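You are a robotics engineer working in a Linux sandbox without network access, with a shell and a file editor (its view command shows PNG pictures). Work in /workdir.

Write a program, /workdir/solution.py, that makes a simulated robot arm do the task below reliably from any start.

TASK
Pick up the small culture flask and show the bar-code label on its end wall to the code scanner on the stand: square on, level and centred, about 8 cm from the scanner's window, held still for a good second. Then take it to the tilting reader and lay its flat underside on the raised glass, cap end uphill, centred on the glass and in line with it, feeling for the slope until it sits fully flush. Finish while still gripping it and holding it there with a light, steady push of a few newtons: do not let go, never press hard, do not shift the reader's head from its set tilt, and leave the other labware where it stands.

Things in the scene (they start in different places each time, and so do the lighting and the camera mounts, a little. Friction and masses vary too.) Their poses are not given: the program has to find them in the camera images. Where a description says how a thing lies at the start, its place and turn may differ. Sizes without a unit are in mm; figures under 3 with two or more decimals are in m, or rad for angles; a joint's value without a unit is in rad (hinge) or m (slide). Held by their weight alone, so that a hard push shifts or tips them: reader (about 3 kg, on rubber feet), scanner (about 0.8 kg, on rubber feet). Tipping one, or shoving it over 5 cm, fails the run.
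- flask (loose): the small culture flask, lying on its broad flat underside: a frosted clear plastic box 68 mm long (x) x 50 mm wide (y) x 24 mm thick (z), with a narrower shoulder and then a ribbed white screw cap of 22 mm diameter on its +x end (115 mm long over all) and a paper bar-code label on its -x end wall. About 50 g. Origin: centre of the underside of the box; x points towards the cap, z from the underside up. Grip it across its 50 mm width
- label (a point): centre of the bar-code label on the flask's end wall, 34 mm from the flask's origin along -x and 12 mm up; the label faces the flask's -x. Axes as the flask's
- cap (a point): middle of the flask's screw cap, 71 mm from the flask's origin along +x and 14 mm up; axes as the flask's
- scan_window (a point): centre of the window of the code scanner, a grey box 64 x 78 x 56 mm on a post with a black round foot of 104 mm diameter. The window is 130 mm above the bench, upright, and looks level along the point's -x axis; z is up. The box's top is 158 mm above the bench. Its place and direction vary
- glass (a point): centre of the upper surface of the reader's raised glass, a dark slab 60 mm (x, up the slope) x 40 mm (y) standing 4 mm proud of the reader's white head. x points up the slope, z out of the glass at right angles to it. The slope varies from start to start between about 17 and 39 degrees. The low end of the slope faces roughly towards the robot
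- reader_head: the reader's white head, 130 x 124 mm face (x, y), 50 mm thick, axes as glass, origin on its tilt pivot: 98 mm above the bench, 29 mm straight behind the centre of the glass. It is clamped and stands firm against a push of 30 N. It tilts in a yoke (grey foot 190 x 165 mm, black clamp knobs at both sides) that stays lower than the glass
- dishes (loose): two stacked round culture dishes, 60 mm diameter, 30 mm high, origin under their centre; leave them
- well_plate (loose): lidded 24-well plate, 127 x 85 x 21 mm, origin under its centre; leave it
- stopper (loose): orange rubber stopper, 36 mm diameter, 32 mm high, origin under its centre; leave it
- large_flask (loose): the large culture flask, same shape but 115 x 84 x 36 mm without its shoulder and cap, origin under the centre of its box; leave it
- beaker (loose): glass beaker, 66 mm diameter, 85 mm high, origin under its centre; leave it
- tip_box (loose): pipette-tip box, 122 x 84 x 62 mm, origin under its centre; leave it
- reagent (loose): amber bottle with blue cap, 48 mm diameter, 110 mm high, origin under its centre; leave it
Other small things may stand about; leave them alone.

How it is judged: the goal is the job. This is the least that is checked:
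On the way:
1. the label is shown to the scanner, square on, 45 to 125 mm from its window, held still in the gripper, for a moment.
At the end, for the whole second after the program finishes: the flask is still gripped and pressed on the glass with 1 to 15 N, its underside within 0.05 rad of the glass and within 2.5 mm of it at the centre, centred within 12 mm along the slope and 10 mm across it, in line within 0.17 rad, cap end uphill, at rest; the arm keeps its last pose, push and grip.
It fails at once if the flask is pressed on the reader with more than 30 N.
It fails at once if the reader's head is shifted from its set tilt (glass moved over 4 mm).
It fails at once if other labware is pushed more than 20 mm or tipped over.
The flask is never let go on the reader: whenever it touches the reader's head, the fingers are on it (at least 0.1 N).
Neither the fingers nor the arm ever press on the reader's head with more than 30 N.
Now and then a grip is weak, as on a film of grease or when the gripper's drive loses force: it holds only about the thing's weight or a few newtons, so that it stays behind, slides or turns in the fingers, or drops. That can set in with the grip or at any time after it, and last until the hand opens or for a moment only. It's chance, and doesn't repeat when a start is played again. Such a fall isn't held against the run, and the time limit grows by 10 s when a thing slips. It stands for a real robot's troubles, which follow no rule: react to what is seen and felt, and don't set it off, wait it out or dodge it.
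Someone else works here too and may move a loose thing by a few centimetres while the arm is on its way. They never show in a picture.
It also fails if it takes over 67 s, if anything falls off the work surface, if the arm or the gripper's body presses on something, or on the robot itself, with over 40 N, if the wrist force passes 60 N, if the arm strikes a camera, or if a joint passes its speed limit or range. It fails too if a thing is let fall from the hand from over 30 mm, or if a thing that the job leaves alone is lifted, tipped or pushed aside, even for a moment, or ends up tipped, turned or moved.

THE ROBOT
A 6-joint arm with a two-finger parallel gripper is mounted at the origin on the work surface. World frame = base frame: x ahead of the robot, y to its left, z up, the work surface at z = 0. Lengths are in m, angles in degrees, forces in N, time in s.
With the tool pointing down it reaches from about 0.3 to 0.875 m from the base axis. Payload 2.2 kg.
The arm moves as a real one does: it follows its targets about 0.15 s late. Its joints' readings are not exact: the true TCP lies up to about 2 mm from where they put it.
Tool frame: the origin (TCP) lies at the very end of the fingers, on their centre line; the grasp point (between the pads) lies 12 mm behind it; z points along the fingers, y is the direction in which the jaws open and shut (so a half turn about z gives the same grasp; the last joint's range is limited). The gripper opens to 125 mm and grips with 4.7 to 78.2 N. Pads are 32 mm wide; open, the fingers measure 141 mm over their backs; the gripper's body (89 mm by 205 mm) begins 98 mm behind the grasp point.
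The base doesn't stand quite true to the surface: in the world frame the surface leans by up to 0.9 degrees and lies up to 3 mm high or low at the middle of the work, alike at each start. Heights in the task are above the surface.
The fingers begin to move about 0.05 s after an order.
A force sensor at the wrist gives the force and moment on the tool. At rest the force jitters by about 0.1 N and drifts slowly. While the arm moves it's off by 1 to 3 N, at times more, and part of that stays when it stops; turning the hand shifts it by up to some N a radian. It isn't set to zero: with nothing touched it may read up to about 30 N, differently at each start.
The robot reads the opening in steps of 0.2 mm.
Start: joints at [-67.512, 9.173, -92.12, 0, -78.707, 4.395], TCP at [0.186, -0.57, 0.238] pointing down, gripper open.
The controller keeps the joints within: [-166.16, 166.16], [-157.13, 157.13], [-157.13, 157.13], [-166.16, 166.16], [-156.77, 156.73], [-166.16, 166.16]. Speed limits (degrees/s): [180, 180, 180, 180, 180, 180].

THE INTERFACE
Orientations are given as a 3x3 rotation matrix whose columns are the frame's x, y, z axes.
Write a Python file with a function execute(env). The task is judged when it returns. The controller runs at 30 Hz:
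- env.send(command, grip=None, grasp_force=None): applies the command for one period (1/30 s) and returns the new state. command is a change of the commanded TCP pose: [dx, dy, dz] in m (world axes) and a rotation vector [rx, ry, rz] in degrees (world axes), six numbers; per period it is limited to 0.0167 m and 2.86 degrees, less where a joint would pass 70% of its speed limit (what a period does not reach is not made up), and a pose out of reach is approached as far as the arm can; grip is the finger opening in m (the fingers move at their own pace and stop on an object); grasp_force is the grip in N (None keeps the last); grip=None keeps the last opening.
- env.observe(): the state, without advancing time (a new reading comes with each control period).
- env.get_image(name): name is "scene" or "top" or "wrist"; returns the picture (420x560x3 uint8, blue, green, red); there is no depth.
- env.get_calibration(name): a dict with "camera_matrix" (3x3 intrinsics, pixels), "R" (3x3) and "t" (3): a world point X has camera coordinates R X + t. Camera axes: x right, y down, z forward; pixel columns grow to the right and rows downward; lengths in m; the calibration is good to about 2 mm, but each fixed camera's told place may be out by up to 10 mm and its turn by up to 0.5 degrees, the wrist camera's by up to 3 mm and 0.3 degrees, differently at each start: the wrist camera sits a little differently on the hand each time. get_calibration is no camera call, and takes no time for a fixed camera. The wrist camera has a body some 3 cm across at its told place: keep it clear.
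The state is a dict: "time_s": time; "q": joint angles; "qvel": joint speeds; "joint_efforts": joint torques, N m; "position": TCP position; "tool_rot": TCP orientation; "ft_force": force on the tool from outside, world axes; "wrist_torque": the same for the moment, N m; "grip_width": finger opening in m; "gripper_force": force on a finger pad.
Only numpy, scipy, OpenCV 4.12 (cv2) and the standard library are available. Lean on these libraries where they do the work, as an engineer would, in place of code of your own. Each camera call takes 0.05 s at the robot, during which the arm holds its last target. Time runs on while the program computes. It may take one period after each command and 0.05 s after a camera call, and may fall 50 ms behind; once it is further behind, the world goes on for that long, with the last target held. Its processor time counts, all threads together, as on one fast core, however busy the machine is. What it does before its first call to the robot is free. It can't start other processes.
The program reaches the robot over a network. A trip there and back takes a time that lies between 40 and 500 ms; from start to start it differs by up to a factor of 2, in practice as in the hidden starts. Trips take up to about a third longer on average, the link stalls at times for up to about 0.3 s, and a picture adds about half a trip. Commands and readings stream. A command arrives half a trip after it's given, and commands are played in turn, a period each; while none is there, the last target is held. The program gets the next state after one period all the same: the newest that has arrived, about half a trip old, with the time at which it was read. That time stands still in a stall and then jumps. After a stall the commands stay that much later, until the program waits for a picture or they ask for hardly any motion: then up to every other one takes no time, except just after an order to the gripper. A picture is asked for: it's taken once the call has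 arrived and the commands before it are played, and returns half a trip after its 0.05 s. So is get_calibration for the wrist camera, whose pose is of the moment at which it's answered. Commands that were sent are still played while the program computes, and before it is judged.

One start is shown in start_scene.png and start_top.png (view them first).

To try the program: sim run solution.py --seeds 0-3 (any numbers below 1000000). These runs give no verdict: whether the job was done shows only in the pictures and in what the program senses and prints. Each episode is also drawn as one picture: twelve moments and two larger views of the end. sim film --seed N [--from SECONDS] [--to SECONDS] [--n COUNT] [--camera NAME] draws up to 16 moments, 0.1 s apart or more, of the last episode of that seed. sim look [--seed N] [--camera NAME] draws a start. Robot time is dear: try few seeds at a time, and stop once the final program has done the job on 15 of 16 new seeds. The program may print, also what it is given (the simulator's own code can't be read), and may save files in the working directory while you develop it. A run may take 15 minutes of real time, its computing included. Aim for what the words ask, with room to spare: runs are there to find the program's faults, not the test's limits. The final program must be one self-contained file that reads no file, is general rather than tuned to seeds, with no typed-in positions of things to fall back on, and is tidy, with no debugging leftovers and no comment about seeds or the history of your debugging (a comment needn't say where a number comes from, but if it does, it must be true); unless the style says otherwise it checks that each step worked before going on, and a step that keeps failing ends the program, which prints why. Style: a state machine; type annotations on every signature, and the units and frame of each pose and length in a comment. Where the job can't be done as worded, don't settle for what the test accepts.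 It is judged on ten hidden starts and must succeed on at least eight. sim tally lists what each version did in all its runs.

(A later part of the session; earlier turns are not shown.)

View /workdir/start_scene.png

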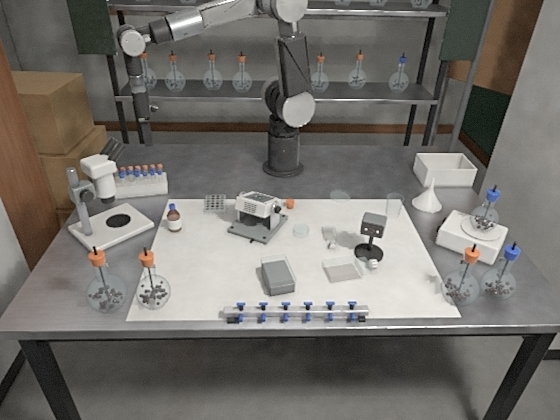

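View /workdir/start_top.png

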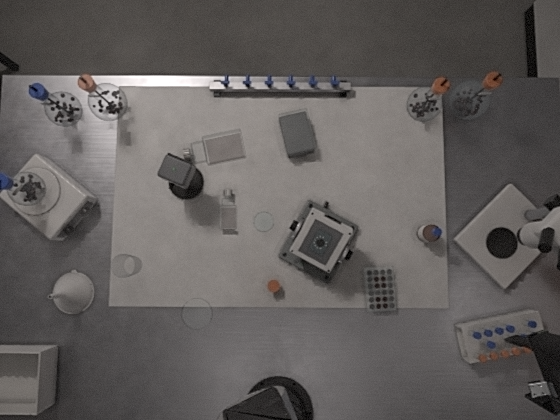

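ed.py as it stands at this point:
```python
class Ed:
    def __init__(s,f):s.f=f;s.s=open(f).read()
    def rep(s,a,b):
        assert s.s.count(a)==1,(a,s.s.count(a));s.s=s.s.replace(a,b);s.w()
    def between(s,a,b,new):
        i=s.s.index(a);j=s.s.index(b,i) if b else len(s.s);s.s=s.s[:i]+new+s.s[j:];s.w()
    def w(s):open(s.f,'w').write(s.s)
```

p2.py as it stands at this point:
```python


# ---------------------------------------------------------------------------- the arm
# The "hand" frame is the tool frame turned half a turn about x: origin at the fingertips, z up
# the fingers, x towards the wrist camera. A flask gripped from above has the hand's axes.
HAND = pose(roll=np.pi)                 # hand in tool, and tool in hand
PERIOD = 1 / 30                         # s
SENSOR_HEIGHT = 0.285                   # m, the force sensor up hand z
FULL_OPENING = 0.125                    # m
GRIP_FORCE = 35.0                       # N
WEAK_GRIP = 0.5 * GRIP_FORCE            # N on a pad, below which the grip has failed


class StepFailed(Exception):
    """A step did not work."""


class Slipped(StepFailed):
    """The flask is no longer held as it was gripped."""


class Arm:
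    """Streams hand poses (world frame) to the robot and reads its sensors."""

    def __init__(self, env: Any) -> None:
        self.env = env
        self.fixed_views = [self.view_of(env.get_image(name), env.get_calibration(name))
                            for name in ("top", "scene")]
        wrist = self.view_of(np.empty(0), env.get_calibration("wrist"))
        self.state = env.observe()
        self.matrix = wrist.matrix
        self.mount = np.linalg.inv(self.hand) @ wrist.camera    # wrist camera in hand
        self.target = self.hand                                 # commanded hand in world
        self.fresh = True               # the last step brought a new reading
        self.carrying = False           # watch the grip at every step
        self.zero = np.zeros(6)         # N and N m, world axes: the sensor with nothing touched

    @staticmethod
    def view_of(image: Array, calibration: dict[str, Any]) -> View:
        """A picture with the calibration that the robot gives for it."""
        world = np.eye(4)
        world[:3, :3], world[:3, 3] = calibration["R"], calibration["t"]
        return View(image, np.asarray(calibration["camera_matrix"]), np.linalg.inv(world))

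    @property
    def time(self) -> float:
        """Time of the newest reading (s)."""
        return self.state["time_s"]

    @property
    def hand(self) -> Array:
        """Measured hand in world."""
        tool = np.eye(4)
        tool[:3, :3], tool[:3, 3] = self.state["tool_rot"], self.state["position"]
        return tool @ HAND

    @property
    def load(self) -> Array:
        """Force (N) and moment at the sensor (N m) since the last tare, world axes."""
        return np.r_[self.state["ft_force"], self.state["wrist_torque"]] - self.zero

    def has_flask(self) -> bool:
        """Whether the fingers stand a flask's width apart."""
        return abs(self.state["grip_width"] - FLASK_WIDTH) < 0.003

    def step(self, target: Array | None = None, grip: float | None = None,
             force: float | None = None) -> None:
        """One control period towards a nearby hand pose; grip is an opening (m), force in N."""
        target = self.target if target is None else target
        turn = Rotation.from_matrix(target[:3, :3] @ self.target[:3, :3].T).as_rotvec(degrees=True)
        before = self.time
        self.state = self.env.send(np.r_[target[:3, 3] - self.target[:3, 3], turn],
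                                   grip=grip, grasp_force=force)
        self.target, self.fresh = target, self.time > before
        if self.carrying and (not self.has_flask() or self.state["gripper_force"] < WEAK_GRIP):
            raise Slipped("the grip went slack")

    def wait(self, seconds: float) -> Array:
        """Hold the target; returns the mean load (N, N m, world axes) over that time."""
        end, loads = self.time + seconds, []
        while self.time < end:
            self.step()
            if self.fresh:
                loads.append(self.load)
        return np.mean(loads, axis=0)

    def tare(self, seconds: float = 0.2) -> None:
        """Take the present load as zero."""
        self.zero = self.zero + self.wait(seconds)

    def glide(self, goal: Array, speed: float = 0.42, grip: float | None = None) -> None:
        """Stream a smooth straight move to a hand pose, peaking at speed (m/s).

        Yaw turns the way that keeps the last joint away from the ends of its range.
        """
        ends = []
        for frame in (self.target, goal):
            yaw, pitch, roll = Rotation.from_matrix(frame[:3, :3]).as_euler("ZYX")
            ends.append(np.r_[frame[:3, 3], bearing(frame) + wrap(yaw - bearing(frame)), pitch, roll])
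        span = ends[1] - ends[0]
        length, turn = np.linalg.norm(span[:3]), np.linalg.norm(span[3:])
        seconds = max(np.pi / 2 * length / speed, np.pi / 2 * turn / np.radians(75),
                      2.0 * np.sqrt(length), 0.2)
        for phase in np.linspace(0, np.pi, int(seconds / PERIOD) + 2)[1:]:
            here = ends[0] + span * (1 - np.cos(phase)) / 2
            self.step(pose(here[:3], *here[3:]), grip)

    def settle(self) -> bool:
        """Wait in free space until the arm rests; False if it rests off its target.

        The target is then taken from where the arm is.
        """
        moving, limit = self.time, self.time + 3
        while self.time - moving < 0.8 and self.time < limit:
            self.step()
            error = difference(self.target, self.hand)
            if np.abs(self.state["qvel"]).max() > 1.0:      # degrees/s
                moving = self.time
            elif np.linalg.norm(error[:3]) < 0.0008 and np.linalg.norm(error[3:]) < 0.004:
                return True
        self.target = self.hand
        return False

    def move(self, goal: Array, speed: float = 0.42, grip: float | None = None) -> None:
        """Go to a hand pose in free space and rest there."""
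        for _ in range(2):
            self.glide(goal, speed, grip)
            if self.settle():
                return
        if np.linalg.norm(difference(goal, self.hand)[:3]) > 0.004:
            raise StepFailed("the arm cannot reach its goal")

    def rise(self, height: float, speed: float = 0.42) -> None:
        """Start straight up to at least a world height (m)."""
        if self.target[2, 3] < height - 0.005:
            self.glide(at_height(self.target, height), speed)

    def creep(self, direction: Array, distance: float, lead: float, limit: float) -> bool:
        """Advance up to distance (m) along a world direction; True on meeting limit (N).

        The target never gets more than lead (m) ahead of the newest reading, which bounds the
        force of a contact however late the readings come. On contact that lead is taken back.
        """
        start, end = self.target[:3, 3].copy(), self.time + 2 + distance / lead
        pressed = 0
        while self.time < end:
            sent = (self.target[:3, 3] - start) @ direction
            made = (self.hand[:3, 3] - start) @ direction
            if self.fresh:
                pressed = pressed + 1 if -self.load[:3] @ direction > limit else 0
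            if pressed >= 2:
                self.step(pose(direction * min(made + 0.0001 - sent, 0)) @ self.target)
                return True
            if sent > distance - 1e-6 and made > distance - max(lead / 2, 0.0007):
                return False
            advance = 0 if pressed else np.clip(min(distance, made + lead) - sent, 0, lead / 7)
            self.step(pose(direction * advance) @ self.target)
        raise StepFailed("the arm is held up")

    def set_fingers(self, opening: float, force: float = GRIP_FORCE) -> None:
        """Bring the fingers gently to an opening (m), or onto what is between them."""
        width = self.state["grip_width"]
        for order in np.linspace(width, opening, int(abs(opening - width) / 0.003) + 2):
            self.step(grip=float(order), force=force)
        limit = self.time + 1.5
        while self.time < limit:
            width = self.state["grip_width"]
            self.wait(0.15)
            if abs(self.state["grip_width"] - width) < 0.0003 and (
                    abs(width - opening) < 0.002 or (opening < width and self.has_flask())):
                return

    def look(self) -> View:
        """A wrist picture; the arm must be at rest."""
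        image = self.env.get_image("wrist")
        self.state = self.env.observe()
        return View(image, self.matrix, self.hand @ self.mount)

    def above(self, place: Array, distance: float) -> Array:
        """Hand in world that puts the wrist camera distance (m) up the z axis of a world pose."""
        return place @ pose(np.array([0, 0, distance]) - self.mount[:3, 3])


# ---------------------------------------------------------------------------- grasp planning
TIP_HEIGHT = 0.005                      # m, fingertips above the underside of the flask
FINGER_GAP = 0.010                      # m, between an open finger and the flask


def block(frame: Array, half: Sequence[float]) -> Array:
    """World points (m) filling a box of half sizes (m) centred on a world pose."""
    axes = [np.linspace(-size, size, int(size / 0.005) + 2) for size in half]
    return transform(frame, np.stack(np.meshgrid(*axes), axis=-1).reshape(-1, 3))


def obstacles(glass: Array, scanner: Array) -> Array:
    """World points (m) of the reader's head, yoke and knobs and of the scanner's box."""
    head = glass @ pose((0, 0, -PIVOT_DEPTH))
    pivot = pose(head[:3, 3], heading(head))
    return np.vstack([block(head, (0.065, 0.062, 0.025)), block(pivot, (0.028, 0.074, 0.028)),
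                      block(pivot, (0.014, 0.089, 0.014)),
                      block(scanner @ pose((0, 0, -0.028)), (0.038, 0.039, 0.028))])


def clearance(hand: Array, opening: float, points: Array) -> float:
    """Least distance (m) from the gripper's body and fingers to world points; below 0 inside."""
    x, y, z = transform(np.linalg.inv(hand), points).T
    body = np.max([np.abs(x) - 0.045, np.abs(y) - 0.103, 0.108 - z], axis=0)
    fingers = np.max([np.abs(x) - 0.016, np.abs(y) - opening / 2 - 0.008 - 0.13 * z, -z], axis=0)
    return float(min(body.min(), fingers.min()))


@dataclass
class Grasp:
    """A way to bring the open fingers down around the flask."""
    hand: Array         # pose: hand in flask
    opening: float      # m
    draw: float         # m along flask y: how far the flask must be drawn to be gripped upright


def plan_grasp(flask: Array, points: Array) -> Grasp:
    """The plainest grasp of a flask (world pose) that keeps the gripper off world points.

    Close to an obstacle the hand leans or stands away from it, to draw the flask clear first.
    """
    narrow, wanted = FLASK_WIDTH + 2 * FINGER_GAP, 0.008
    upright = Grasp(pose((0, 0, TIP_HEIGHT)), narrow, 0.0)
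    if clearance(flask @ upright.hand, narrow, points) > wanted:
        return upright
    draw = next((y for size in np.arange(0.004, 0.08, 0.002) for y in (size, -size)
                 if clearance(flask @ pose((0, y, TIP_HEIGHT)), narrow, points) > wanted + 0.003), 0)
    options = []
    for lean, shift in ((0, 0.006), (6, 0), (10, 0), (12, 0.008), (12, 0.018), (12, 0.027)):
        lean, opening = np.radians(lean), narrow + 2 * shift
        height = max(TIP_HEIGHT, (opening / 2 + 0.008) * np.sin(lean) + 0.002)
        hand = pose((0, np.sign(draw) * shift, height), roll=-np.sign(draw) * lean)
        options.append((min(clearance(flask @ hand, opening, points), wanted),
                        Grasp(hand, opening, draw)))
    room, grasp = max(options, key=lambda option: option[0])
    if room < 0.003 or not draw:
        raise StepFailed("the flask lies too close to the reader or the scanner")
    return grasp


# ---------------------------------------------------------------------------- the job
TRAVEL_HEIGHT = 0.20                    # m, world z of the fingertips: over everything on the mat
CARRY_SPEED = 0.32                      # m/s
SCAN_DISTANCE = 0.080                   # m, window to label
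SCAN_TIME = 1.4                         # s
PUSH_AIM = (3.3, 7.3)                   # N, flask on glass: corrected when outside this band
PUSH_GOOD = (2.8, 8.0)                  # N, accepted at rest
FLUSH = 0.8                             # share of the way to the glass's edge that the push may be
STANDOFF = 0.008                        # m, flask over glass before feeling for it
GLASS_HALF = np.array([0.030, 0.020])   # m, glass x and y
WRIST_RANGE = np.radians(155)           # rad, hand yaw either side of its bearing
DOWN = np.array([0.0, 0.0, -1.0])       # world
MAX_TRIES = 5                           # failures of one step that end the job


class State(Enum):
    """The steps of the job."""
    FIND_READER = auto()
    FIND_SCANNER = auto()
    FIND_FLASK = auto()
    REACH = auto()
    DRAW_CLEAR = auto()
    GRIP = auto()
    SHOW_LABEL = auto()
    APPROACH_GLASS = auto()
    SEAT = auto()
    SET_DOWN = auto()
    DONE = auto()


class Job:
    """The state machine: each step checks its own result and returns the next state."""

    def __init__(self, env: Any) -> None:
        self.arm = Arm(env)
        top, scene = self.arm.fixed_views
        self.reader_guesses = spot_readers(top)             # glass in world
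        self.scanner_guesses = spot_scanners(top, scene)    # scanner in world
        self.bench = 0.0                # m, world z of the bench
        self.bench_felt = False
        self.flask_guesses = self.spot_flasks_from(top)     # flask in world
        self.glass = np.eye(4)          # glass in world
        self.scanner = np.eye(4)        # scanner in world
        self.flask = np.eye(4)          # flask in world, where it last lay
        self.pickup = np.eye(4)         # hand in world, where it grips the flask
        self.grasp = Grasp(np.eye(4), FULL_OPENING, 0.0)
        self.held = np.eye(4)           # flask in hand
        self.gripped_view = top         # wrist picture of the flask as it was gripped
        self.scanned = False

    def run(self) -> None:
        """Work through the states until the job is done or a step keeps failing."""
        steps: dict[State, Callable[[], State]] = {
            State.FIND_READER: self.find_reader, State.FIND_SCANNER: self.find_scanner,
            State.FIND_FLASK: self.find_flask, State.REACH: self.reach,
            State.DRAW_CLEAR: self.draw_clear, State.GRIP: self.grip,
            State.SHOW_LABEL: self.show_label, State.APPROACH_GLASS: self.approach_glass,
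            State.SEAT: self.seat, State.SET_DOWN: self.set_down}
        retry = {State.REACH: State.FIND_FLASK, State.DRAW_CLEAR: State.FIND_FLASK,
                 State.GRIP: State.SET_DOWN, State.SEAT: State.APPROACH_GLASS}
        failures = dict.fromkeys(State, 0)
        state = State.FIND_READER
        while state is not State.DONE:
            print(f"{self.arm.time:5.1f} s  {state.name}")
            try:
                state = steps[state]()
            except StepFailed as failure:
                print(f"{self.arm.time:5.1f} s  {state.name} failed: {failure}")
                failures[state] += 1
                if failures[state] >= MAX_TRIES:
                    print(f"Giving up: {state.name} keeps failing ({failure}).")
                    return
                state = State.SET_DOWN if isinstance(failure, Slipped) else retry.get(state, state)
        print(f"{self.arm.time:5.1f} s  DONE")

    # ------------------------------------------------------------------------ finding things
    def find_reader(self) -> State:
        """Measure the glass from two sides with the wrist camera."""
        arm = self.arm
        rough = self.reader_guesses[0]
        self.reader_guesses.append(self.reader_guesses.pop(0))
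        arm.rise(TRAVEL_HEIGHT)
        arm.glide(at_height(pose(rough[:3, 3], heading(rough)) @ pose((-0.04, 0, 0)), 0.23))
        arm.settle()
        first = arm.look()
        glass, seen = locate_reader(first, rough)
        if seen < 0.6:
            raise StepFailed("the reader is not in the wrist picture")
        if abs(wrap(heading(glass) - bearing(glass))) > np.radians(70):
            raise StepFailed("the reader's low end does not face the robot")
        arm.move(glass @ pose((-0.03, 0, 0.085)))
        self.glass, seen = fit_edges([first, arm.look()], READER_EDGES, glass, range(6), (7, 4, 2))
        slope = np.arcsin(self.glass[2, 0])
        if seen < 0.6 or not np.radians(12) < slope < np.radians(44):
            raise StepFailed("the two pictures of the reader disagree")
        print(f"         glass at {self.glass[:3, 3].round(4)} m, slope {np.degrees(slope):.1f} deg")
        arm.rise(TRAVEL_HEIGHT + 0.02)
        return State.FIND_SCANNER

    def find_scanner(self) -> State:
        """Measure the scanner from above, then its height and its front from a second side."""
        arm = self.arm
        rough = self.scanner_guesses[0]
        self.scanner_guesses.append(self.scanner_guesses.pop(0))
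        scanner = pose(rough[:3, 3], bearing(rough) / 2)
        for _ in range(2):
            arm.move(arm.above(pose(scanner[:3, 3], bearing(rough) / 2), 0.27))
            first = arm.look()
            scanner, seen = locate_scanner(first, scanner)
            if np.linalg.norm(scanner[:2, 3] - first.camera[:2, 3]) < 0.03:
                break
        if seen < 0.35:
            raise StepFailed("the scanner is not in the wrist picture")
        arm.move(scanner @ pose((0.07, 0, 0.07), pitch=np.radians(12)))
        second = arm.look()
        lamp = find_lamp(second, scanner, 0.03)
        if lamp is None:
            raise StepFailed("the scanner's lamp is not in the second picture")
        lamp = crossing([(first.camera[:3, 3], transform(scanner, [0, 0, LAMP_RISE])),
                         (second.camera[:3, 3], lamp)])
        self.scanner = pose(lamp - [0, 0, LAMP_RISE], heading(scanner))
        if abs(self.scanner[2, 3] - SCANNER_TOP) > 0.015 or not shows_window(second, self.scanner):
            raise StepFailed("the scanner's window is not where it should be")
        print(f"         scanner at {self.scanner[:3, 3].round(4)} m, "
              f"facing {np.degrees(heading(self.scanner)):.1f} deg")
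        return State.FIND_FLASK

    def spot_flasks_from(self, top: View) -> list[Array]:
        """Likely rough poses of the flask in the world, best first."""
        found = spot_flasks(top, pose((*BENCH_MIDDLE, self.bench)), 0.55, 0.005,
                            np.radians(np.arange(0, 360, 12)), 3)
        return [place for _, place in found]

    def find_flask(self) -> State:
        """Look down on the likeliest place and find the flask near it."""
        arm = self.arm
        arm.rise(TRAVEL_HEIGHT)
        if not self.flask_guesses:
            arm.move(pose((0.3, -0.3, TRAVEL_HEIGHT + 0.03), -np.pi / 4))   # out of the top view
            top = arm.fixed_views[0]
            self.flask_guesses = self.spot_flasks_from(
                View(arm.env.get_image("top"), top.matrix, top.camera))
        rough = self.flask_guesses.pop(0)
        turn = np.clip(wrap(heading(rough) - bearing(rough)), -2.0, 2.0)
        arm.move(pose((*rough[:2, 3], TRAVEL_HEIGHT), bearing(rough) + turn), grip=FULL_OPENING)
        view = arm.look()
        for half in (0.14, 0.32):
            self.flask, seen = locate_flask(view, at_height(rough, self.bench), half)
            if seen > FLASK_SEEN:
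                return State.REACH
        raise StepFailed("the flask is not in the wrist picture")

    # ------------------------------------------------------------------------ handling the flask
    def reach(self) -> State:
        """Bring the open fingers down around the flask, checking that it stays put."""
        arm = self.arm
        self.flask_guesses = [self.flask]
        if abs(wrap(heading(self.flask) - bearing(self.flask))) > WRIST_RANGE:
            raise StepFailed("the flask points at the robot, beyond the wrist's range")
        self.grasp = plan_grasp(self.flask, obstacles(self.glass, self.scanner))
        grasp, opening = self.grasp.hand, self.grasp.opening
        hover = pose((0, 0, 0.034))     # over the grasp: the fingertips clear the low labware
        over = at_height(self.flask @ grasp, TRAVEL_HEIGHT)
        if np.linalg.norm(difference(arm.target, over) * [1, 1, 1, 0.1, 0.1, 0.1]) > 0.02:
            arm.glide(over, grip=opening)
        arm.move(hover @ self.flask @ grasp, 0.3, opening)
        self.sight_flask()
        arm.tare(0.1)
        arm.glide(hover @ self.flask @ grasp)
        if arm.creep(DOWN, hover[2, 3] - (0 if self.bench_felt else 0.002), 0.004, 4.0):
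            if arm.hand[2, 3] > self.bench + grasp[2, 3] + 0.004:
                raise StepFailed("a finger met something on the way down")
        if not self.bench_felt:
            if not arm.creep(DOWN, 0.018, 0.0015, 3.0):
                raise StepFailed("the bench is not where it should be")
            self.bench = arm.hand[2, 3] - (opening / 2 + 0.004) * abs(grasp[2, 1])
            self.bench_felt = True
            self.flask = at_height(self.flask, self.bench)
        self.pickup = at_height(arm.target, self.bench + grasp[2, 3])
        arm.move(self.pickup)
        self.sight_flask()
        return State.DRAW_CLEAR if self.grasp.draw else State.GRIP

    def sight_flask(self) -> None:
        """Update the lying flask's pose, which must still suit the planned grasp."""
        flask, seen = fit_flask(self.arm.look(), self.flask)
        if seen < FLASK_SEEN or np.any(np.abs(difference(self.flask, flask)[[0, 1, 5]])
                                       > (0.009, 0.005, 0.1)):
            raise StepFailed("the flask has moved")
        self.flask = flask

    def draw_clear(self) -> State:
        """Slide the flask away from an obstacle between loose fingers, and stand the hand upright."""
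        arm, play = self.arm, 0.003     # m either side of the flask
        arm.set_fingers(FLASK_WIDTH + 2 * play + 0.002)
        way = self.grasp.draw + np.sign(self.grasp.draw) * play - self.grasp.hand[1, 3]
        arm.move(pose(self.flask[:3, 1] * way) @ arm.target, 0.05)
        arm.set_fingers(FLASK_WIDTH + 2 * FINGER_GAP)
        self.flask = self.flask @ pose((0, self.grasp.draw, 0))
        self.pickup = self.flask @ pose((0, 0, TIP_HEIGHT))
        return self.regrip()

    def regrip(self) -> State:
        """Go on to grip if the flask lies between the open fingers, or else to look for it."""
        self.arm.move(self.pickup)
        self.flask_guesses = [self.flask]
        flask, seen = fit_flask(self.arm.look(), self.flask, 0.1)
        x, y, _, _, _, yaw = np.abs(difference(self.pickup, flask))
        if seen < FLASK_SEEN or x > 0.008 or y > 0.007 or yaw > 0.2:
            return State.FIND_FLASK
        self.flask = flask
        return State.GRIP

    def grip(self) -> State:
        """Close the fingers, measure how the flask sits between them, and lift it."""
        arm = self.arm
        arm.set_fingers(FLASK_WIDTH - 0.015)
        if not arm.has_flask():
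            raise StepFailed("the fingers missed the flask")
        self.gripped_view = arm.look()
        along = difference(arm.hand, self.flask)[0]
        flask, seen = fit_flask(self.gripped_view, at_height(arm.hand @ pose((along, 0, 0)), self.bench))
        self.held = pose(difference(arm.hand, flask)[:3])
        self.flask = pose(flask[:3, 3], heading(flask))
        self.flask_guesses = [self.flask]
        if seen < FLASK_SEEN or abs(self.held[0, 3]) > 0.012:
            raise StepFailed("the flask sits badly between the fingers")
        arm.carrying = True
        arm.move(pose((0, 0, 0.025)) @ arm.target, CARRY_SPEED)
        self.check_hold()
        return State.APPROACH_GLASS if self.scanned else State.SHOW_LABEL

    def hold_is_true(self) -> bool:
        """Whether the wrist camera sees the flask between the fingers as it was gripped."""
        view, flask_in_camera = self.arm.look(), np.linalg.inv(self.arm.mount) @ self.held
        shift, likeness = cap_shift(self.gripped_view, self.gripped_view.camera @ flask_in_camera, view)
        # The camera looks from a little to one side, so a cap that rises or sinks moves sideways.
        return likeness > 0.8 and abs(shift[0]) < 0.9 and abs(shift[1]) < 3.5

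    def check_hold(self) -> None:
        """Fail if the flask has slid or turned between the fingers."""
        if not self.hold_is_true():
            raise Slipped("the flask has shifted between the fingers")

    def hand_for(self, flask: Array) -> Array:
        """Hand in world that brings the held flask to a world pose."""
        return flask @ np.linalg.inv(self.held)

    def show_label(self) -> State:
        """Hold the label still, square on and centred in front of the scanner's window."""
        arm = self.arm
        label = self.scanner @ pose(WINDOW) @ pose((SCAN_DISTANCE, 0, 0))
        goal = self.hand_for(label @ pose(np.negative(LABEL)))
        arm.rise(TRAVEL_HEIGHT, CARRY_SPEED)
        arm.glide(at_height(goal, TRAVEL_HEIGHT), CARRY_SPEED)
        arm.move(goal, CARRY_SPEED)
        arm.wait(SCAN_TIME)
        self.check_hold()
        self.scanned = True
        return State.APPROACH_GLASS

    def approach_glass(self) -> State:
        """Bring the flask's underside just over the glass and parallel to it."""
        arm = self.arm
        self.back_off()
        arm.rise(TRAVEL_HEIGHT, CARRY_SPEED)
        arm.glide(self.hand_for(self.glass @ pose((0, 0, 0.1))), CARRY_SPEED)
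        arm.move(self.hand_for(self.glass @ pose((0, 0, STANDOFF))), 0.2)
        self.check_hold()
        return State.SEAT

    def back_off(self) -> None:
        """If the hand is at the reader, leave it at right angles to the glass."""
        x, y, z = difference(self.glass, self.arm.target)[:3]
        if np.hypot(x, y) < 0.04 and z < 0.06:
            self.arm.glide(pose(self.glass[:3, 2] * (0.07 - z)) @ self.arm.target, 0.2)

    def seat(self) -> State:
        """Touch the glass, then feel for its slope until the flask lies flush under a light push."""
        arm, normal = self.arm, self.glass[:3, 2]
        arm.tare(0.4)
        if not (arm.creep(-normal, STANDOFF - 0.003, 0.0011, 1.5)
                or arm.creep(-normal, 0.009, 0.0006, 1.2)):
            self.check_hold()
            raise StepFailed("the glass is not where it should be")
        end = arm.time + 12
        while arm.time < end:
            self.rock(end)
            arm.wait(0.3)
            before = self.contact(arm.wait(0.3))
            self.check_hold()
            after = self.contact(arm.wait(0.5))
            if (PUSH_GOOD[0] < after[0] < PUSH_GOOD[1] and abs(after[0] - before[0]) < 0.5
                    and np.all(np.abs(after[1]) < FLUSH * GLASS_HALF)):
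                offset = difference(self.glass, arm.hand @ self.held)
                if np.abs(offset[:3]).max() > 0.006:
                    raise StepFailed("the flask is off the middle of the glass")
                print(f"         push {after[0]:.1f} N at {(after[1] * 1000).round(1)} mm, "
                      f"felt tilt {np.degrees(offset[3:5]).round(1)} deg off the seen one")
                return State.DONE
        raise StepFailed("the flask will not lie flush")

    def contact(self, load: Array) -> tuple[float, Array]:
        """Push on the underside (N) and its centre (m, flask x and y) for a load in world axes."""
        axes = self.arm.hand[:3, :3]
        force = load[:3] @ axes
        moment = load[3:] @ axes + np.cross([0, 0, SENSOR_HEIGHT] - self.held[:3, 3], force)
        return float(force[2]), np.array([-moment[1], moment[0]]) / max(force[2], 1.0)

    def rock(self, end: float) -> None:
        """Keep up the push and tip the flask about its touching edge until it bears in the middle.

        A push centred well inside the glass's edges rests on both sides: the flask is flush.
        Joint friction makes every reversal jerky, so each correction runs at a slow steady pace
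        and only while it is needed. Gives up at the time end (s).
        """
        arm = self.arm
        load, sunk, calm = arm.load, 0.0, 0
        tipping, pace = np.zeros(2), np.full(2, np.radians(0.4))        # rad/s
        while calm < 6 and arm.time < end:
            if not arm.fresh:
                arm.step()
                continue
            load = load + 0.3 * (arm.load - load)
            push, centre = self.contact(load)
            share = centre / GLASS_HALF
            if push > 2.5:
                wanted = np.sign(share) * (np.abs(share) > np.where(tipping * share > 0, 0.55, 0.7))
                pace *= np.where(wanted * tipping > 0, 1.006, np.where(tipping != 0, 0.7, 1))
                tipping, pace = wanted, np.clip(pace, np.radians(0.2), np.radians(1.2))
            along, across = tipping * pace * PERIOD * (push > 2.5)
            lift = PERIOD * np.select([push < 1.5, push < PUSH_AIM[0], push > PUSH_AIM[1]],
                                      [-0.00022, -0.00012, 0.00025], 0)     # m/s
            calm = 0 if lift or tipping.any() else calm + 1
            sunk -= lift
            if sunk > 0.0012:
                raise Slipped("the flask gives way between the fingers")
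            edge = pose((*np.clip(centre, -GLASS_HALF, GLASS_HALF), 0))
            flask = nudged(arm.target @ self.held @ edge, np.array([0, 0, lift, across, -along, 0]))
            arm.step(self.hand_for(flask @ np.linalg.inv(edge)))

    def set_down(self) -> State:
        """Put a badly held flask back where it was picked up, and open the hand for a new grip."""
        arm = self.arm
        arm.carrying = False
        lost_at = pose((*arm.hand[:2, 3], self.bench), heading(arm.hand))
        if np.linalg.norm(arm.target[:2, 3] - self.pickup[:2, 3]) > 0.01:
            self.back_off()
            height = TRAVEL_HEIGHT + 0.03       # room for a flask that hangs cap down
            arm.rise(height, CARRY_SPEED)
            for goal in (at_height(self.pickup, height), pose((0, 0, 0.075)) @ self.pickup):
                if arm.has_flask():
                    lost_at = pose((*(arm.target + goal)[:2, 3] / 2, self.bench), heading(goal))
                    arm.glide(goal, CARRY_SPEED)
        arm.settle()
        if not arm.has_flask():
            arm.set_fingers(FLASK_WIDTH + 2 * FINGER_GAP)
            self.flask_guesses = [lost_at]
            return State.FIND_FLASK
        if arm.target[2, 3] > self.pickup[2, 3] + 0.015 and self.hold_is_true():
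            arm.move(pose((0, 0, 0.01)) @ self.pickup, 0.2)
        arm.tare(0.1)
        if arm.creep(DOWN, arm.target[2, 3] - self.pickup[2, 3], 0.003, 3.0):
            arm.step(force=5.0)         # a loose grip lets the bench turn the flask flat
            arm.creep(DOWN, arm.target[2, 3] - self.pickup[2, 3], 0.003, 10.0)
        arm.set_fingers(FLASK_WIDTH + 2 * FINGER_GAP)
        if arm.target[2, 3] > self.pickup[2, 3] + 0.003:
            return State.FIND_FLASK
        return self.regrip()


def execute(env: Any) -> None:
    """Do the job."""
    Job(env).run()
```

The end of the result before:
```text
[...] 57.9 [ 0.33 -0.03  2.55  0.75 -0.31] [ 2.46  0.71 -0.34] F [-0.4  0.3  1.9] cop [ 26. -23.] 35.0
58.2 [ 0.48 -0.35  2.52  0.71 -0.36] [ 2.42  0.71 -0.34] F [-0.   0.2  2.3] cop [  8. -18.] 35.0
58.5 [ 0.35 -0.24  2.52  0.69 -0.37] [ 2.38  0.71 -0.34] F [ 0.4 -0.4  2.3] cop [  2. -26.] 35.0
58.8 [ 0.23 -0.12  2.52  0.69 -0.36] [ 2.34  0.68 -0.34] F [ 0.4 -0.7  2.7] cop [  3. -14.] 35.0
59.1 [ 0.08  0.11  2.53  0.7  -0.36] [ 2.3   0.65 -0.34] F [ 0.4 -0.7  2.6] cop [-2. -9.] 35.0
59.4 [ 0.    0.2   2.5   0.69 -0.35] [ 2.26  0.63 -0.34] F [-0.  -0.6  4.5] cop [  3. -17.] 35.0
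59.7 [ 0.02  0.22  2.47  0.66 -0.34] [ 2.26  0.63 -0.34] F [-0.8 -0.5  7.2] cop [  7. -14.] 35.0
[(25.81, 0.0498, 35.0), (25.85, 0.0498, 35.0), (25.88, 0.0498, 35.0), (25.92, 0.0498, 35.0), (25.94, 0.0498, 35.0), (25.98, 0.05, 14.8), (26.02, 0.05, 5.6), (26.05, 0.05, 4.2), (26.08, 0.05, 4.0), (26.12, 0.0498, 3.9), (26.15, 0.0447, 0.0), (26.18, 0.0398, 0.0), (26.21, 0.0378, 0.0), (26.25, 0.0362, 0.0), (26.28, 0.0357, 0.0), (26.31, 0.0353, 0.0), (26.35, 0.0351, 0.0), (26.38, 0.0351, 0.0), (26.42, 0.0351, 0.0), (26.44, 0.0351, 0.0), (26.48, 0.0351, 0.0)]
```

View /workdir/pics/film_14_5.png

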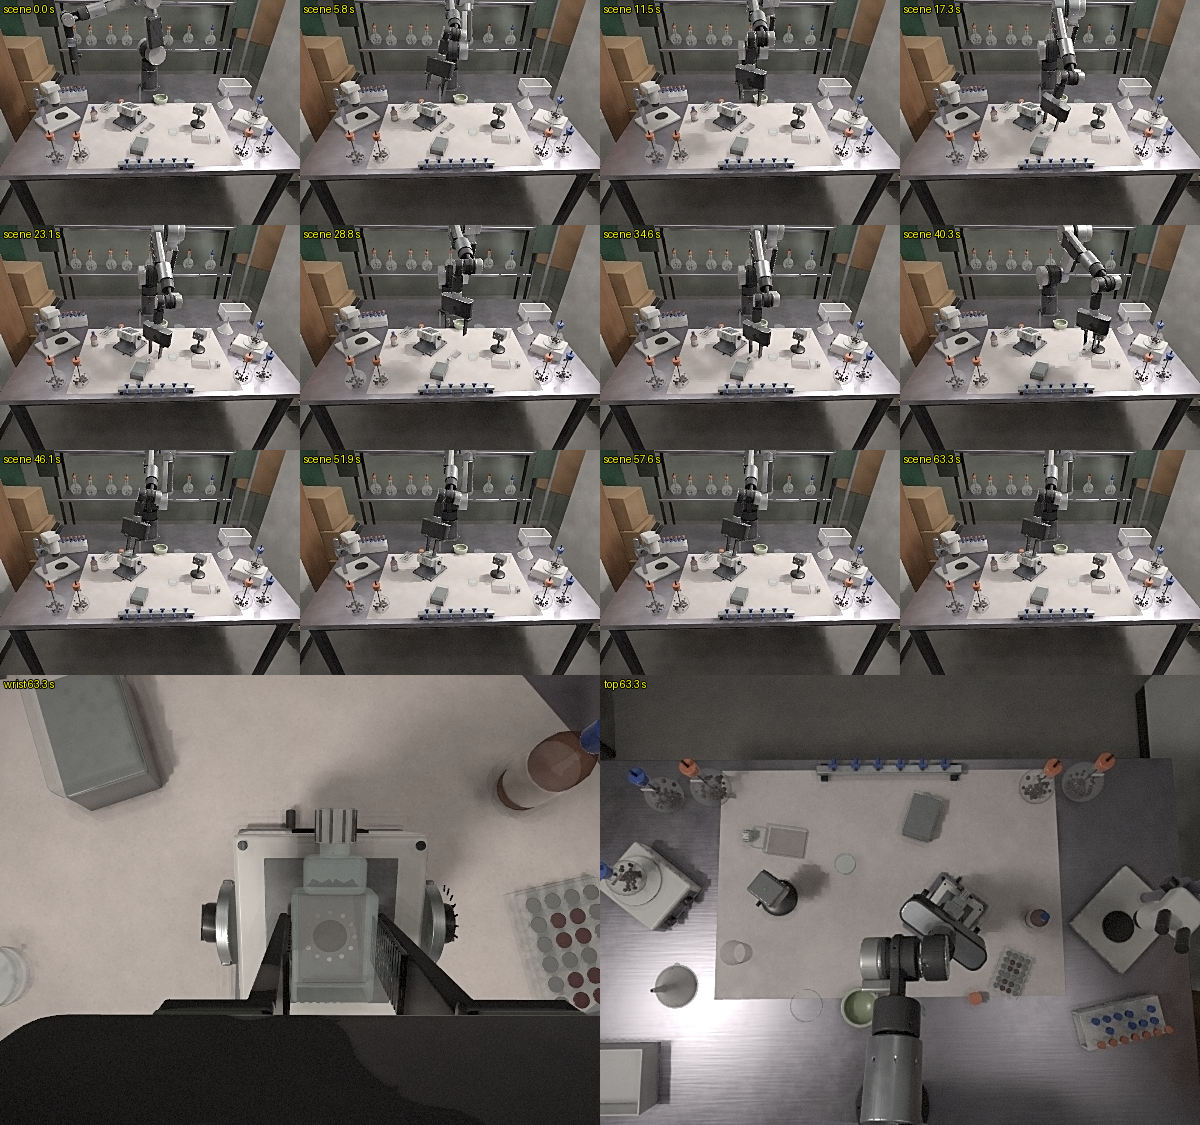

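```bash
cd /workdir; python3 - <<'E'
from ed import Ed
e=Ed('p2.py')
e.rep("WEAK_GRIP = 0.5 * GRIP_FORCE            #","WEAK_GRIP = 0.8 * GRIP_FORCE            #")
e.rep('''    def creep(self, direction: Array, distance: float, lead: float, limit: float) -> bool:
        """Advance up to distance (m) along a world direction; True on meeting limit (N).

        The target never gets more than lead (m) ahead of the newest reading, which bounds the
        force of a contact however late the readings come. On contact that lead is taken back.
        """
        start, end = self.target[:3, 3].copy(), self.time + 2 + distance / lead
''','''    def creep(self, direction: Array, distance: float, speed: float, limit: float) -> bool:
        """Advance up to distance (m) along a world direction at speed (m/s); True on meeting limit (N).

        The target never gets far ahead of the newest reading, which bounds the force of a
        contact however late the readings come. On contact that lead is taken back.
        """
        lead = max(0.27 * speed, 0.0008)    # m
        start, end = self.target[:3, 3].copy(), self.time + 2 + 4 * distance / speed
''')
e.rep("0, lead / 7)","0, speed * PERIOD)")
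e.rep("0.002), 0.004, 4.0)","0.002), 0.018, 4.0)")
e.rep("0.018, 0.0015, 3.0)","0.018, 0.006, 3.0)")
e.rep("self.pickup[2, 3], 0.003, 3.0)","self.pickup[2, 3], 0.016, 3.0)")
e.rep("self.pickup[2, 3], 0.003, 10.0)","self.pickup[2, 3], 0.016, 10.0)")
e.between("PUSH_AIM =","STANDOFF =",'''PUSH = (3.0, 7.5)                       # N, flask on glass: the band that counts as light
FLUSH = np.radians(0.35)                # rad, how far from the felt slope the flask may rest
''')
e.rep("    SEAT = auto()\n","    FEEL_SLOPE = auto()\n    PRESS = auto()\n")
e.rep("State.SEAT: self.seat, ","State.FEEL_SLOPE: self.feel_slope, State.PRESS: self.press,\n            ")
e.rep("State.SEAT: State.APPROACH_GLASS}","State.FEEL_SLOPE: State.APPROACH_GLASS,\n                 State.PRESS: State.APPROACH_GLASS}")
e.rep("return State.SEAT","return State.FEEL_SLOPE")
e.rep("        self.scanned = False\n","        self.felt = np.zeros(2)         # rad about glass x and y: felt slope less seen slope\n        self.scanned = False\n")
e.between("    def seat(self)","    def set_down",'''    def on_glass(self, hand: Array) -> Array:
        """The held flask's offset from the glass (m and rad, glass axes) for a hand in world."""
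        return difference(self.glass, hand @ self.held)

    def contact(self, load: Array) -> tuple[float, Array]:
        """Push on the underside (N) and its centre (m, flask x and y) for a load in world axes."""
        axes = self.arm.hand[:3, :3]
        force = load[:3] @ axes
        moment = load[3:] @ axes + np.cross([0, 0, SENSOR_HEIGHT] - self.held[:3, 3], force)
        return float(force[2]), np.array([-moment[1], moment[0]]) / max(force[2], 1.0)

    def tip(self, pivot: Array, turn: Array, lift: float = 0.0) -> None:
        """One step that turns the flask (rad about its x and y) and lifts it (m).

        pivot is a point of its underside (m, flask x and y).
        """
        edge = pose((*pivot, 0))
        flask = nudged(self.arm.target @ self.held @ edge, np.array([0, 0, lift, *turn, 0]))
        self.arm.step(self.hand_for(flask @ np.linalg.inv(edge)))

    def feel_slope(self) -> State:
        """Touch the glass and tip the flask about its touching edge until it bears on both sides.

        While the flask is askew, the push acts at an edge of the glass. The tilt at which it
        leaves that edge for the middle is the slope, found for roll and pitch each.
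        """
        arm, normal = self.arm, self.glass[:3, 2]
        arm.tare(0.4)
        if not (arm.creep(-normal, STANDOFF - 0.003, 0.0042, 1.5)
                or arm.creep(-normal, 0.009, 0.002, 1.2)):
            self.check_hold()
            raise StepFailed("the glass is not where it should be")
        load, began, sunk = arm.wait(0.25), arm.time, 0.0
        way, found = np.zeros(2), np.zeros(2, bool)
        while not found.all():
            if arm.time > began + 9:
                raise StepFailed("the flask will not lie flush")
            if not arm.fresh:
                arm.step()
                continue
            load = load + 0.4 * (arm.load - load)
            push, centre = self.contact(load)
            pivot = np.clip(centre, -GLASS_HALF, GLASS_HALF)
            share = (centre / GLASS_HALF)[::-1] * (1, -1)   # the roll and pitch that close the gap
            turn = np.zeros(2)
            if push > PUSH[0]:
                way = np.where(way == 0, np.sign(share), way)
                now = ~found & (share * way < 0.35)
                self.felt = np.where(now, self.on_glass(arm.hand)[3:5], self.felt)
                found |= now
                pace = np.radians(min(0.4 + 0.15 * (arm.time - began), 1.2))    # rad/s
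                turn = np.where(found, now * (self.felt - self.on_glass(arm.target)[3:5]),
                                way * pace * PERIOD)
            lift = PERIOD * 0.0003 * (int(push > 10) - int(push < PUSH[0] + 0.3))
            sunk -= lift
            if sunk > 0.0014:
                raise Slipped("the flask gives way between the fingers")
            self.tip(pivot, turn, lift)
        return State.PRESS

    def press(self) -> State:
        """End with the flask at the felt slope under a light, steady push.

        Joint friction makes small corrections jerky, so a wrong push is mended by lifting the
        flask a little and touching again, faster or slower.
        """
        arm, speed = self.arm, 0.0012       # m/s
        for attempt in range(4):
            if attempt:
                lifted = np.r_[0, 0, self.on_glass(arm.hand)[2] + 0.0009, self.felt, 0]
                arm.glide(self.hand_for(nudged(self.glass, lifted)))
                arm.wait(0.3)
                if not arm.creep(-self.glass[:3, 2], 0.004, speed, 1.5):
                    raise Slipped("the flask gives way between the fingers")
            arm.wait(0.35)
            push, _ = self.contact(arm.wait(0.2))
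            if PUSH[0] < push < PUSH[1] and self.rests_flush(push):
                return State.DONE
            if attempt:
                speed *= np.clip(np.mean(PUSH) / max(push, 1.0), 0.6, 1.6)
        if push < PUSH[0]:
            raise Slipped("the grip cannot bear the push")
        raise StepFailed("the push will not settle")

    def rests_flush(self, first_push: float) -> bool:
        """Watch the flask for a while: held as gripped, centred, flush, the push (N) unchanged."""
        self.check_hold()
        push, centre = self.contact(self.arm.wait(0.5))
        offset = self.on_glass(self.arm.hand)
        good = (PUSH[0] < push < PUSH[1] and abs(push - first_push) < 0.7
                and np.abs(offset[:3]).max() < 0.007 and np.abs(offset[3:5] - self.felt).max() < FLUSH)
        if good:
            print(f"         push {push:.1f} N at {(centre * 1000).round()} mm; felt slope "
                  f"{np.degrees(self.felt).round(2)} deg from the seen one")
        return good

''')
E
cat p1.py p2.py dev.py > t.py; sim run t.py --seeds 4,6,7,34 | grep -v -E 'locate_|fit v'
```

```text
seed 4: ran (49.17 s, 1.47 s of it while the program computed)
  peaks (forces smoothed over 0.04 s; joint_speed as a share of its limit): {'wrist_N': 11.48, 'joint_speed': 0.67}
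  printed:
      0.4 s  FIND_READER
             glass at [ 0.5625 -0.1504  0.1249] m, slope 30.7 deg
      7.8 s  FIND_SCANNER
             scanner at [0.5338 0.3757 0.1566] m, facing -14.7 deg
     11.7 s  FIND_FLASK
               [fit_flask v4 seen 0.00 at [743.5806 278.6881   0.    ] yaw 177.6 cpu 0.30]
               [fit_flask v4 seen 0.00 at [749.1549 214.5194   0.    ] yaw -2.3 cpu 0.26]
               [fit_flask v4 seen 0.00 at [777.732  371.9296   0.    ] yaw -140.8 cpu 0.27]
               [fit_flask v4 seen 0.00 at [743.5806 278.6881   0.    ] yaw 177.6 cpu 0.30]
               [fit_flask v4 seen 0.00 at [749.1549 214.5194   0.    ] yaw -2.3 cpu 0.30]
               [fit_flask v4 seen 0.00 at [777.732  371.9296   0.    ] yaw -140.8 cpu 0.28]
     13.2 s  FIND_FLASK failed: the flask is not in the wrist picture
     13.2 s  FIND_FLASK
               [fit_flask v5 seen 0.63 at [446.6335 151.6926   0.    ] yaw -49.7 cpu 0.21]
     15.9 s  REACH
               [fit_flask v6 seen 0.80 at [447.6919 150.8369   0.    ] yaw -49.7 cpu 0.15]
               [fit_flask v7 seen 0.72 at [448.1241 151.0754   2.1765] yaw -49.8 cpu 0.15]
     22.4 s  GRIP
               [fit_flask v8 seen 0.63 at [448.2356 151.0638   2.1765] yaw -49.7 cpu 0.12]
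               [cap v9 [0. 0.] 0.99 grip 35.0 ]
     24.1 s  SHOW_LABEL
               [cap v10 [ 0.  -0.5] 0.97 grip 35.0 ]
     29.0 s  APPROACH_GLASS
               [cap v11 [ 0.   -0.25] 0.94 grip 35.0 ]
     33.2 s  FEEL_SLOPE
     39.2 s  PRESS
               [cap v12 [ 0.  -0.5] 0.96 grip 35.0 ]
             push 7.0 N at [ -3. -18.] mm; felt slope [0.59 0.23] deg from the seen one
     46.6 s  DONE
    after end: (7.0, [-3.0, -16.0]) (7.0, [-5.0, -17.0]) (7.0, [-4.0, -16.0]) (7.0, [-2.0, -16.0])
    saved d/run_20088181.pkl bench 0.0022 held [ 0.0003  0.0004 -0.005 ]
seed 6: ran (45.48 s, 0.56 s of it while the program computed)
  peaks (forces smoothed over 0.04 s; joint_speed as a share of its limit): {'wrist_N': 12.87, 'joint_speed': 0.68}
  printed:
      0.4 s  FIND_READER
             glass at [ 0.5933 -0.1539  0.1224] m, slope 37.5 deg
      7.8 s  FIND_SCANNER
             scanner at [0.5539 0.3845 0.1613] m, facing -20.4 deg
     11.7 s  FIND_FLASK
               [fit_flask v4 seen 0.72 at [435.4619 -94.4788   0.    ] yaw -93.7 cpu 0.22]
     14.5 s  REACH
               [fit_flask v5 seen 0.74 at [435.848  -93.2242   0.    ] yaw -93.7 cpu 0.17]
               [fit_flask v6 seen 0.77 at [435.9239 -94.2569   2.4476] yaw -93.6 cpu 0.14]
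     21.2 s  GRIP
               [fit_flask v7 seen 0.65 at [435.0229 -94.1916   2.4475] yaw -93.3 cpu 0.15]
               [cap v8 [0. 0.] 0.97 grip 34.9 ]
     22.8 s  SHOW_LABEL
               [cap v9 [ 0.5  -0.25] 0.91 grip 34.9 ]
     28.6 s  APPROACH_GLASS
               [cap v10 [0.25 0.25] 0.93 grip 34.9 ]
     32.9 s  FEEL_SLOPE
     39.1 s  PRESS
               [cap v11 [0.25 0.25] 0.93 grip 35.0 ]
             push 7.5 N at [23. 12.] mm; felt slope [ 0.95 -0.64] deg from the seen one
     42.7 s  DONE
    after end: (7.5, [21.0, 11.0]) (7.5, [21.0, 9.0]) (7.5, [23.0, 12.0]) (7.5, [19.0, 10.0])
    saved d/run_20082672.pkl bench 0.0024 held [ 0.0012 -0.0008 -0.005 ]
seed 7: ran (45.08 s, 0.79 s of it while the program computed)
  peaks (forces smoothed over 0.04 s; joint_speed as a share of its limit): {'wrist_N': 10.62, 'joint_speed': 0.51}
  printed:
      0.4 s  FIND_READER
             glass at [ 0.4878 -0.2104  0.1271] m, slope 23.1 deg
      5.8 s  FIND_SCANNER
             scanner at [0.5427 0.4302 0.1592] m, facing -17.0 deg
     10.1 s  FIND_FLASK
               [fit_flask v4 seen 0.96 at [557.8974  11.6975   0.    ] yaw -60.2 cpu 0.22]
     12.4 s  REACH
               [fit_flask v5 seen 0.93 at [558.4562  12.0178   0.    ] yaw -60.2 cpu 0.12]
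               [fit_flask v6 seen 0.88 at [558.9781  11.5594   1.4671] yaw -60.1 cpu 0.12]
     19.2 s  GRIP
               [fit_flask v7 seen 0.84 at [559.6774  12.013    1.467 ] yaw -60.5 cpu 0.12]
     20.2 s  GRIP failed: the grip went slack
     20.2 s  SET_DOWN
               [fit_flask v8 seen 0.85 at [559.2881  11.7713   1.467 ] yaw -60.0 cpu 0.20]
     21.7 s  GRIP
               [fit_flask v9 seen 0.83 at [559.6084  11.9708   1.4671] yaw -60.3 cpu 0.12]
               [cap v10 [0. 0.] 0.99 grip 35.0 ]
     23.6 s  SHOW_LABEL
               [cap v11 [-0.25  0.5 ] 0.92 grip 35.0 ]
     29.0 s  APPROACH_GLASS
               [cap v12 [0. 0.] 0.98 grip 35.0 ]
     33.9 s  FEEL_SLOPE
     38.8 s  PRESS
               [cap v13 [0. 0.] 0.98 grip 35.0 ]
             push 5.2 N at [14. 19.] mm; felt slope [ 0.06 -0.38] deg from the seen one
     42.4 s  DONE
    after end: (5.2, [12.0, 20.0]) (5.2, [12.0, 20.0]) (5.2, [13.0, 18.0]) (5.1, [14.0, 22.0])
    saved d/run_20085428.pkl bench 0.0015 held [ 0.0007  0.001  -0.005 ]
seed 34: ran (46.93 s, 0.71 s of it while the program computed)
  peaks (forces smoothed over 0.04 s; joint_speed as a share of its limit): {'wrist_N': 8.28, 'joint_speed': 0.65}
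  printed:
      0.6 s  FIND_READER
             glass at [ 0.5093 -0.0678  0.1254] m, slope 27.6 deg
      6.7 s  FIND_SCANNER
             scanner at [0.5052 0.4511 0.1592] m, facing -24.9 deg
     10.8 s  FIND_FLASK
               [fit_flask v4 seen 0.68 at [566.3681  63.8329   0.    ] yaw -14.8 cpu 0.23]
               [fit_flask v4 seen 0.00 at [512.3116 200.4109   0.    ] yaw -11.8 cpu 0.26]
     13.2 s  REACH
               [fit_flask v5 seen 0.73 at [566.8969  65.1489   0.    ] yaw -14.8 cpu 0.14]
               [fit_flask v6 seen 0.66 at [566.9485  66.046    1.4734] yaw -14.8 cpu 0.12]
     20.7 s  DRAW_CLEAR
               [fit_flask v7 seen 0.81 at [582.9799 124.0802   1.4734] yaw -14.8 cpu 0.14]
     25.5 s  GRIP
               [fit_flask v8 seen 0.66 at [582.8207 125.0216   1.4747] yaw -14.8 cpu 0.13]
               [cap v9 [0. 0.] 0.99 grip 35.0 ]
     27.5 s  SHOW_LABEL
               [cap v10 [0. 0.] 0.97 grip 35.0 ]
     32.5 s  APPROACH_GLASS
               [cap v11 [0. 0.] 0.98 grip 35.0 ]
     37.3 s  FEEL_SLOPE
     42.8 s  PRESS
               [cap v12 [0. 0.] 0.98 grip 35.0 ]
             push 5.3 N at [ 31. -20.] mm; felt slope [ 0.42 -0.02] deg from the seen one
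     44.2 s  DONE
    after end: (4.6, [25.0, -14.0]) (4.5, [31.0, -10.0]) (4.5, [27.0, -10.0]) (4.5, [30.0, -13.0])
    saved d/run_20081443.pkl bench 0.0015 held [ 0.0001  0.0012 -0.0052]
seed 4 drawn, picture: /workdir/pics/film_18_4.png
seed 6 drawn, picture: /workdir/pics/film_18_6.png
seed 7 drawn, picture: /workdir/pics/film_18_7.png
seed 34 drawn, picture: /workdir/pics/film_18_34.png
4 run
```

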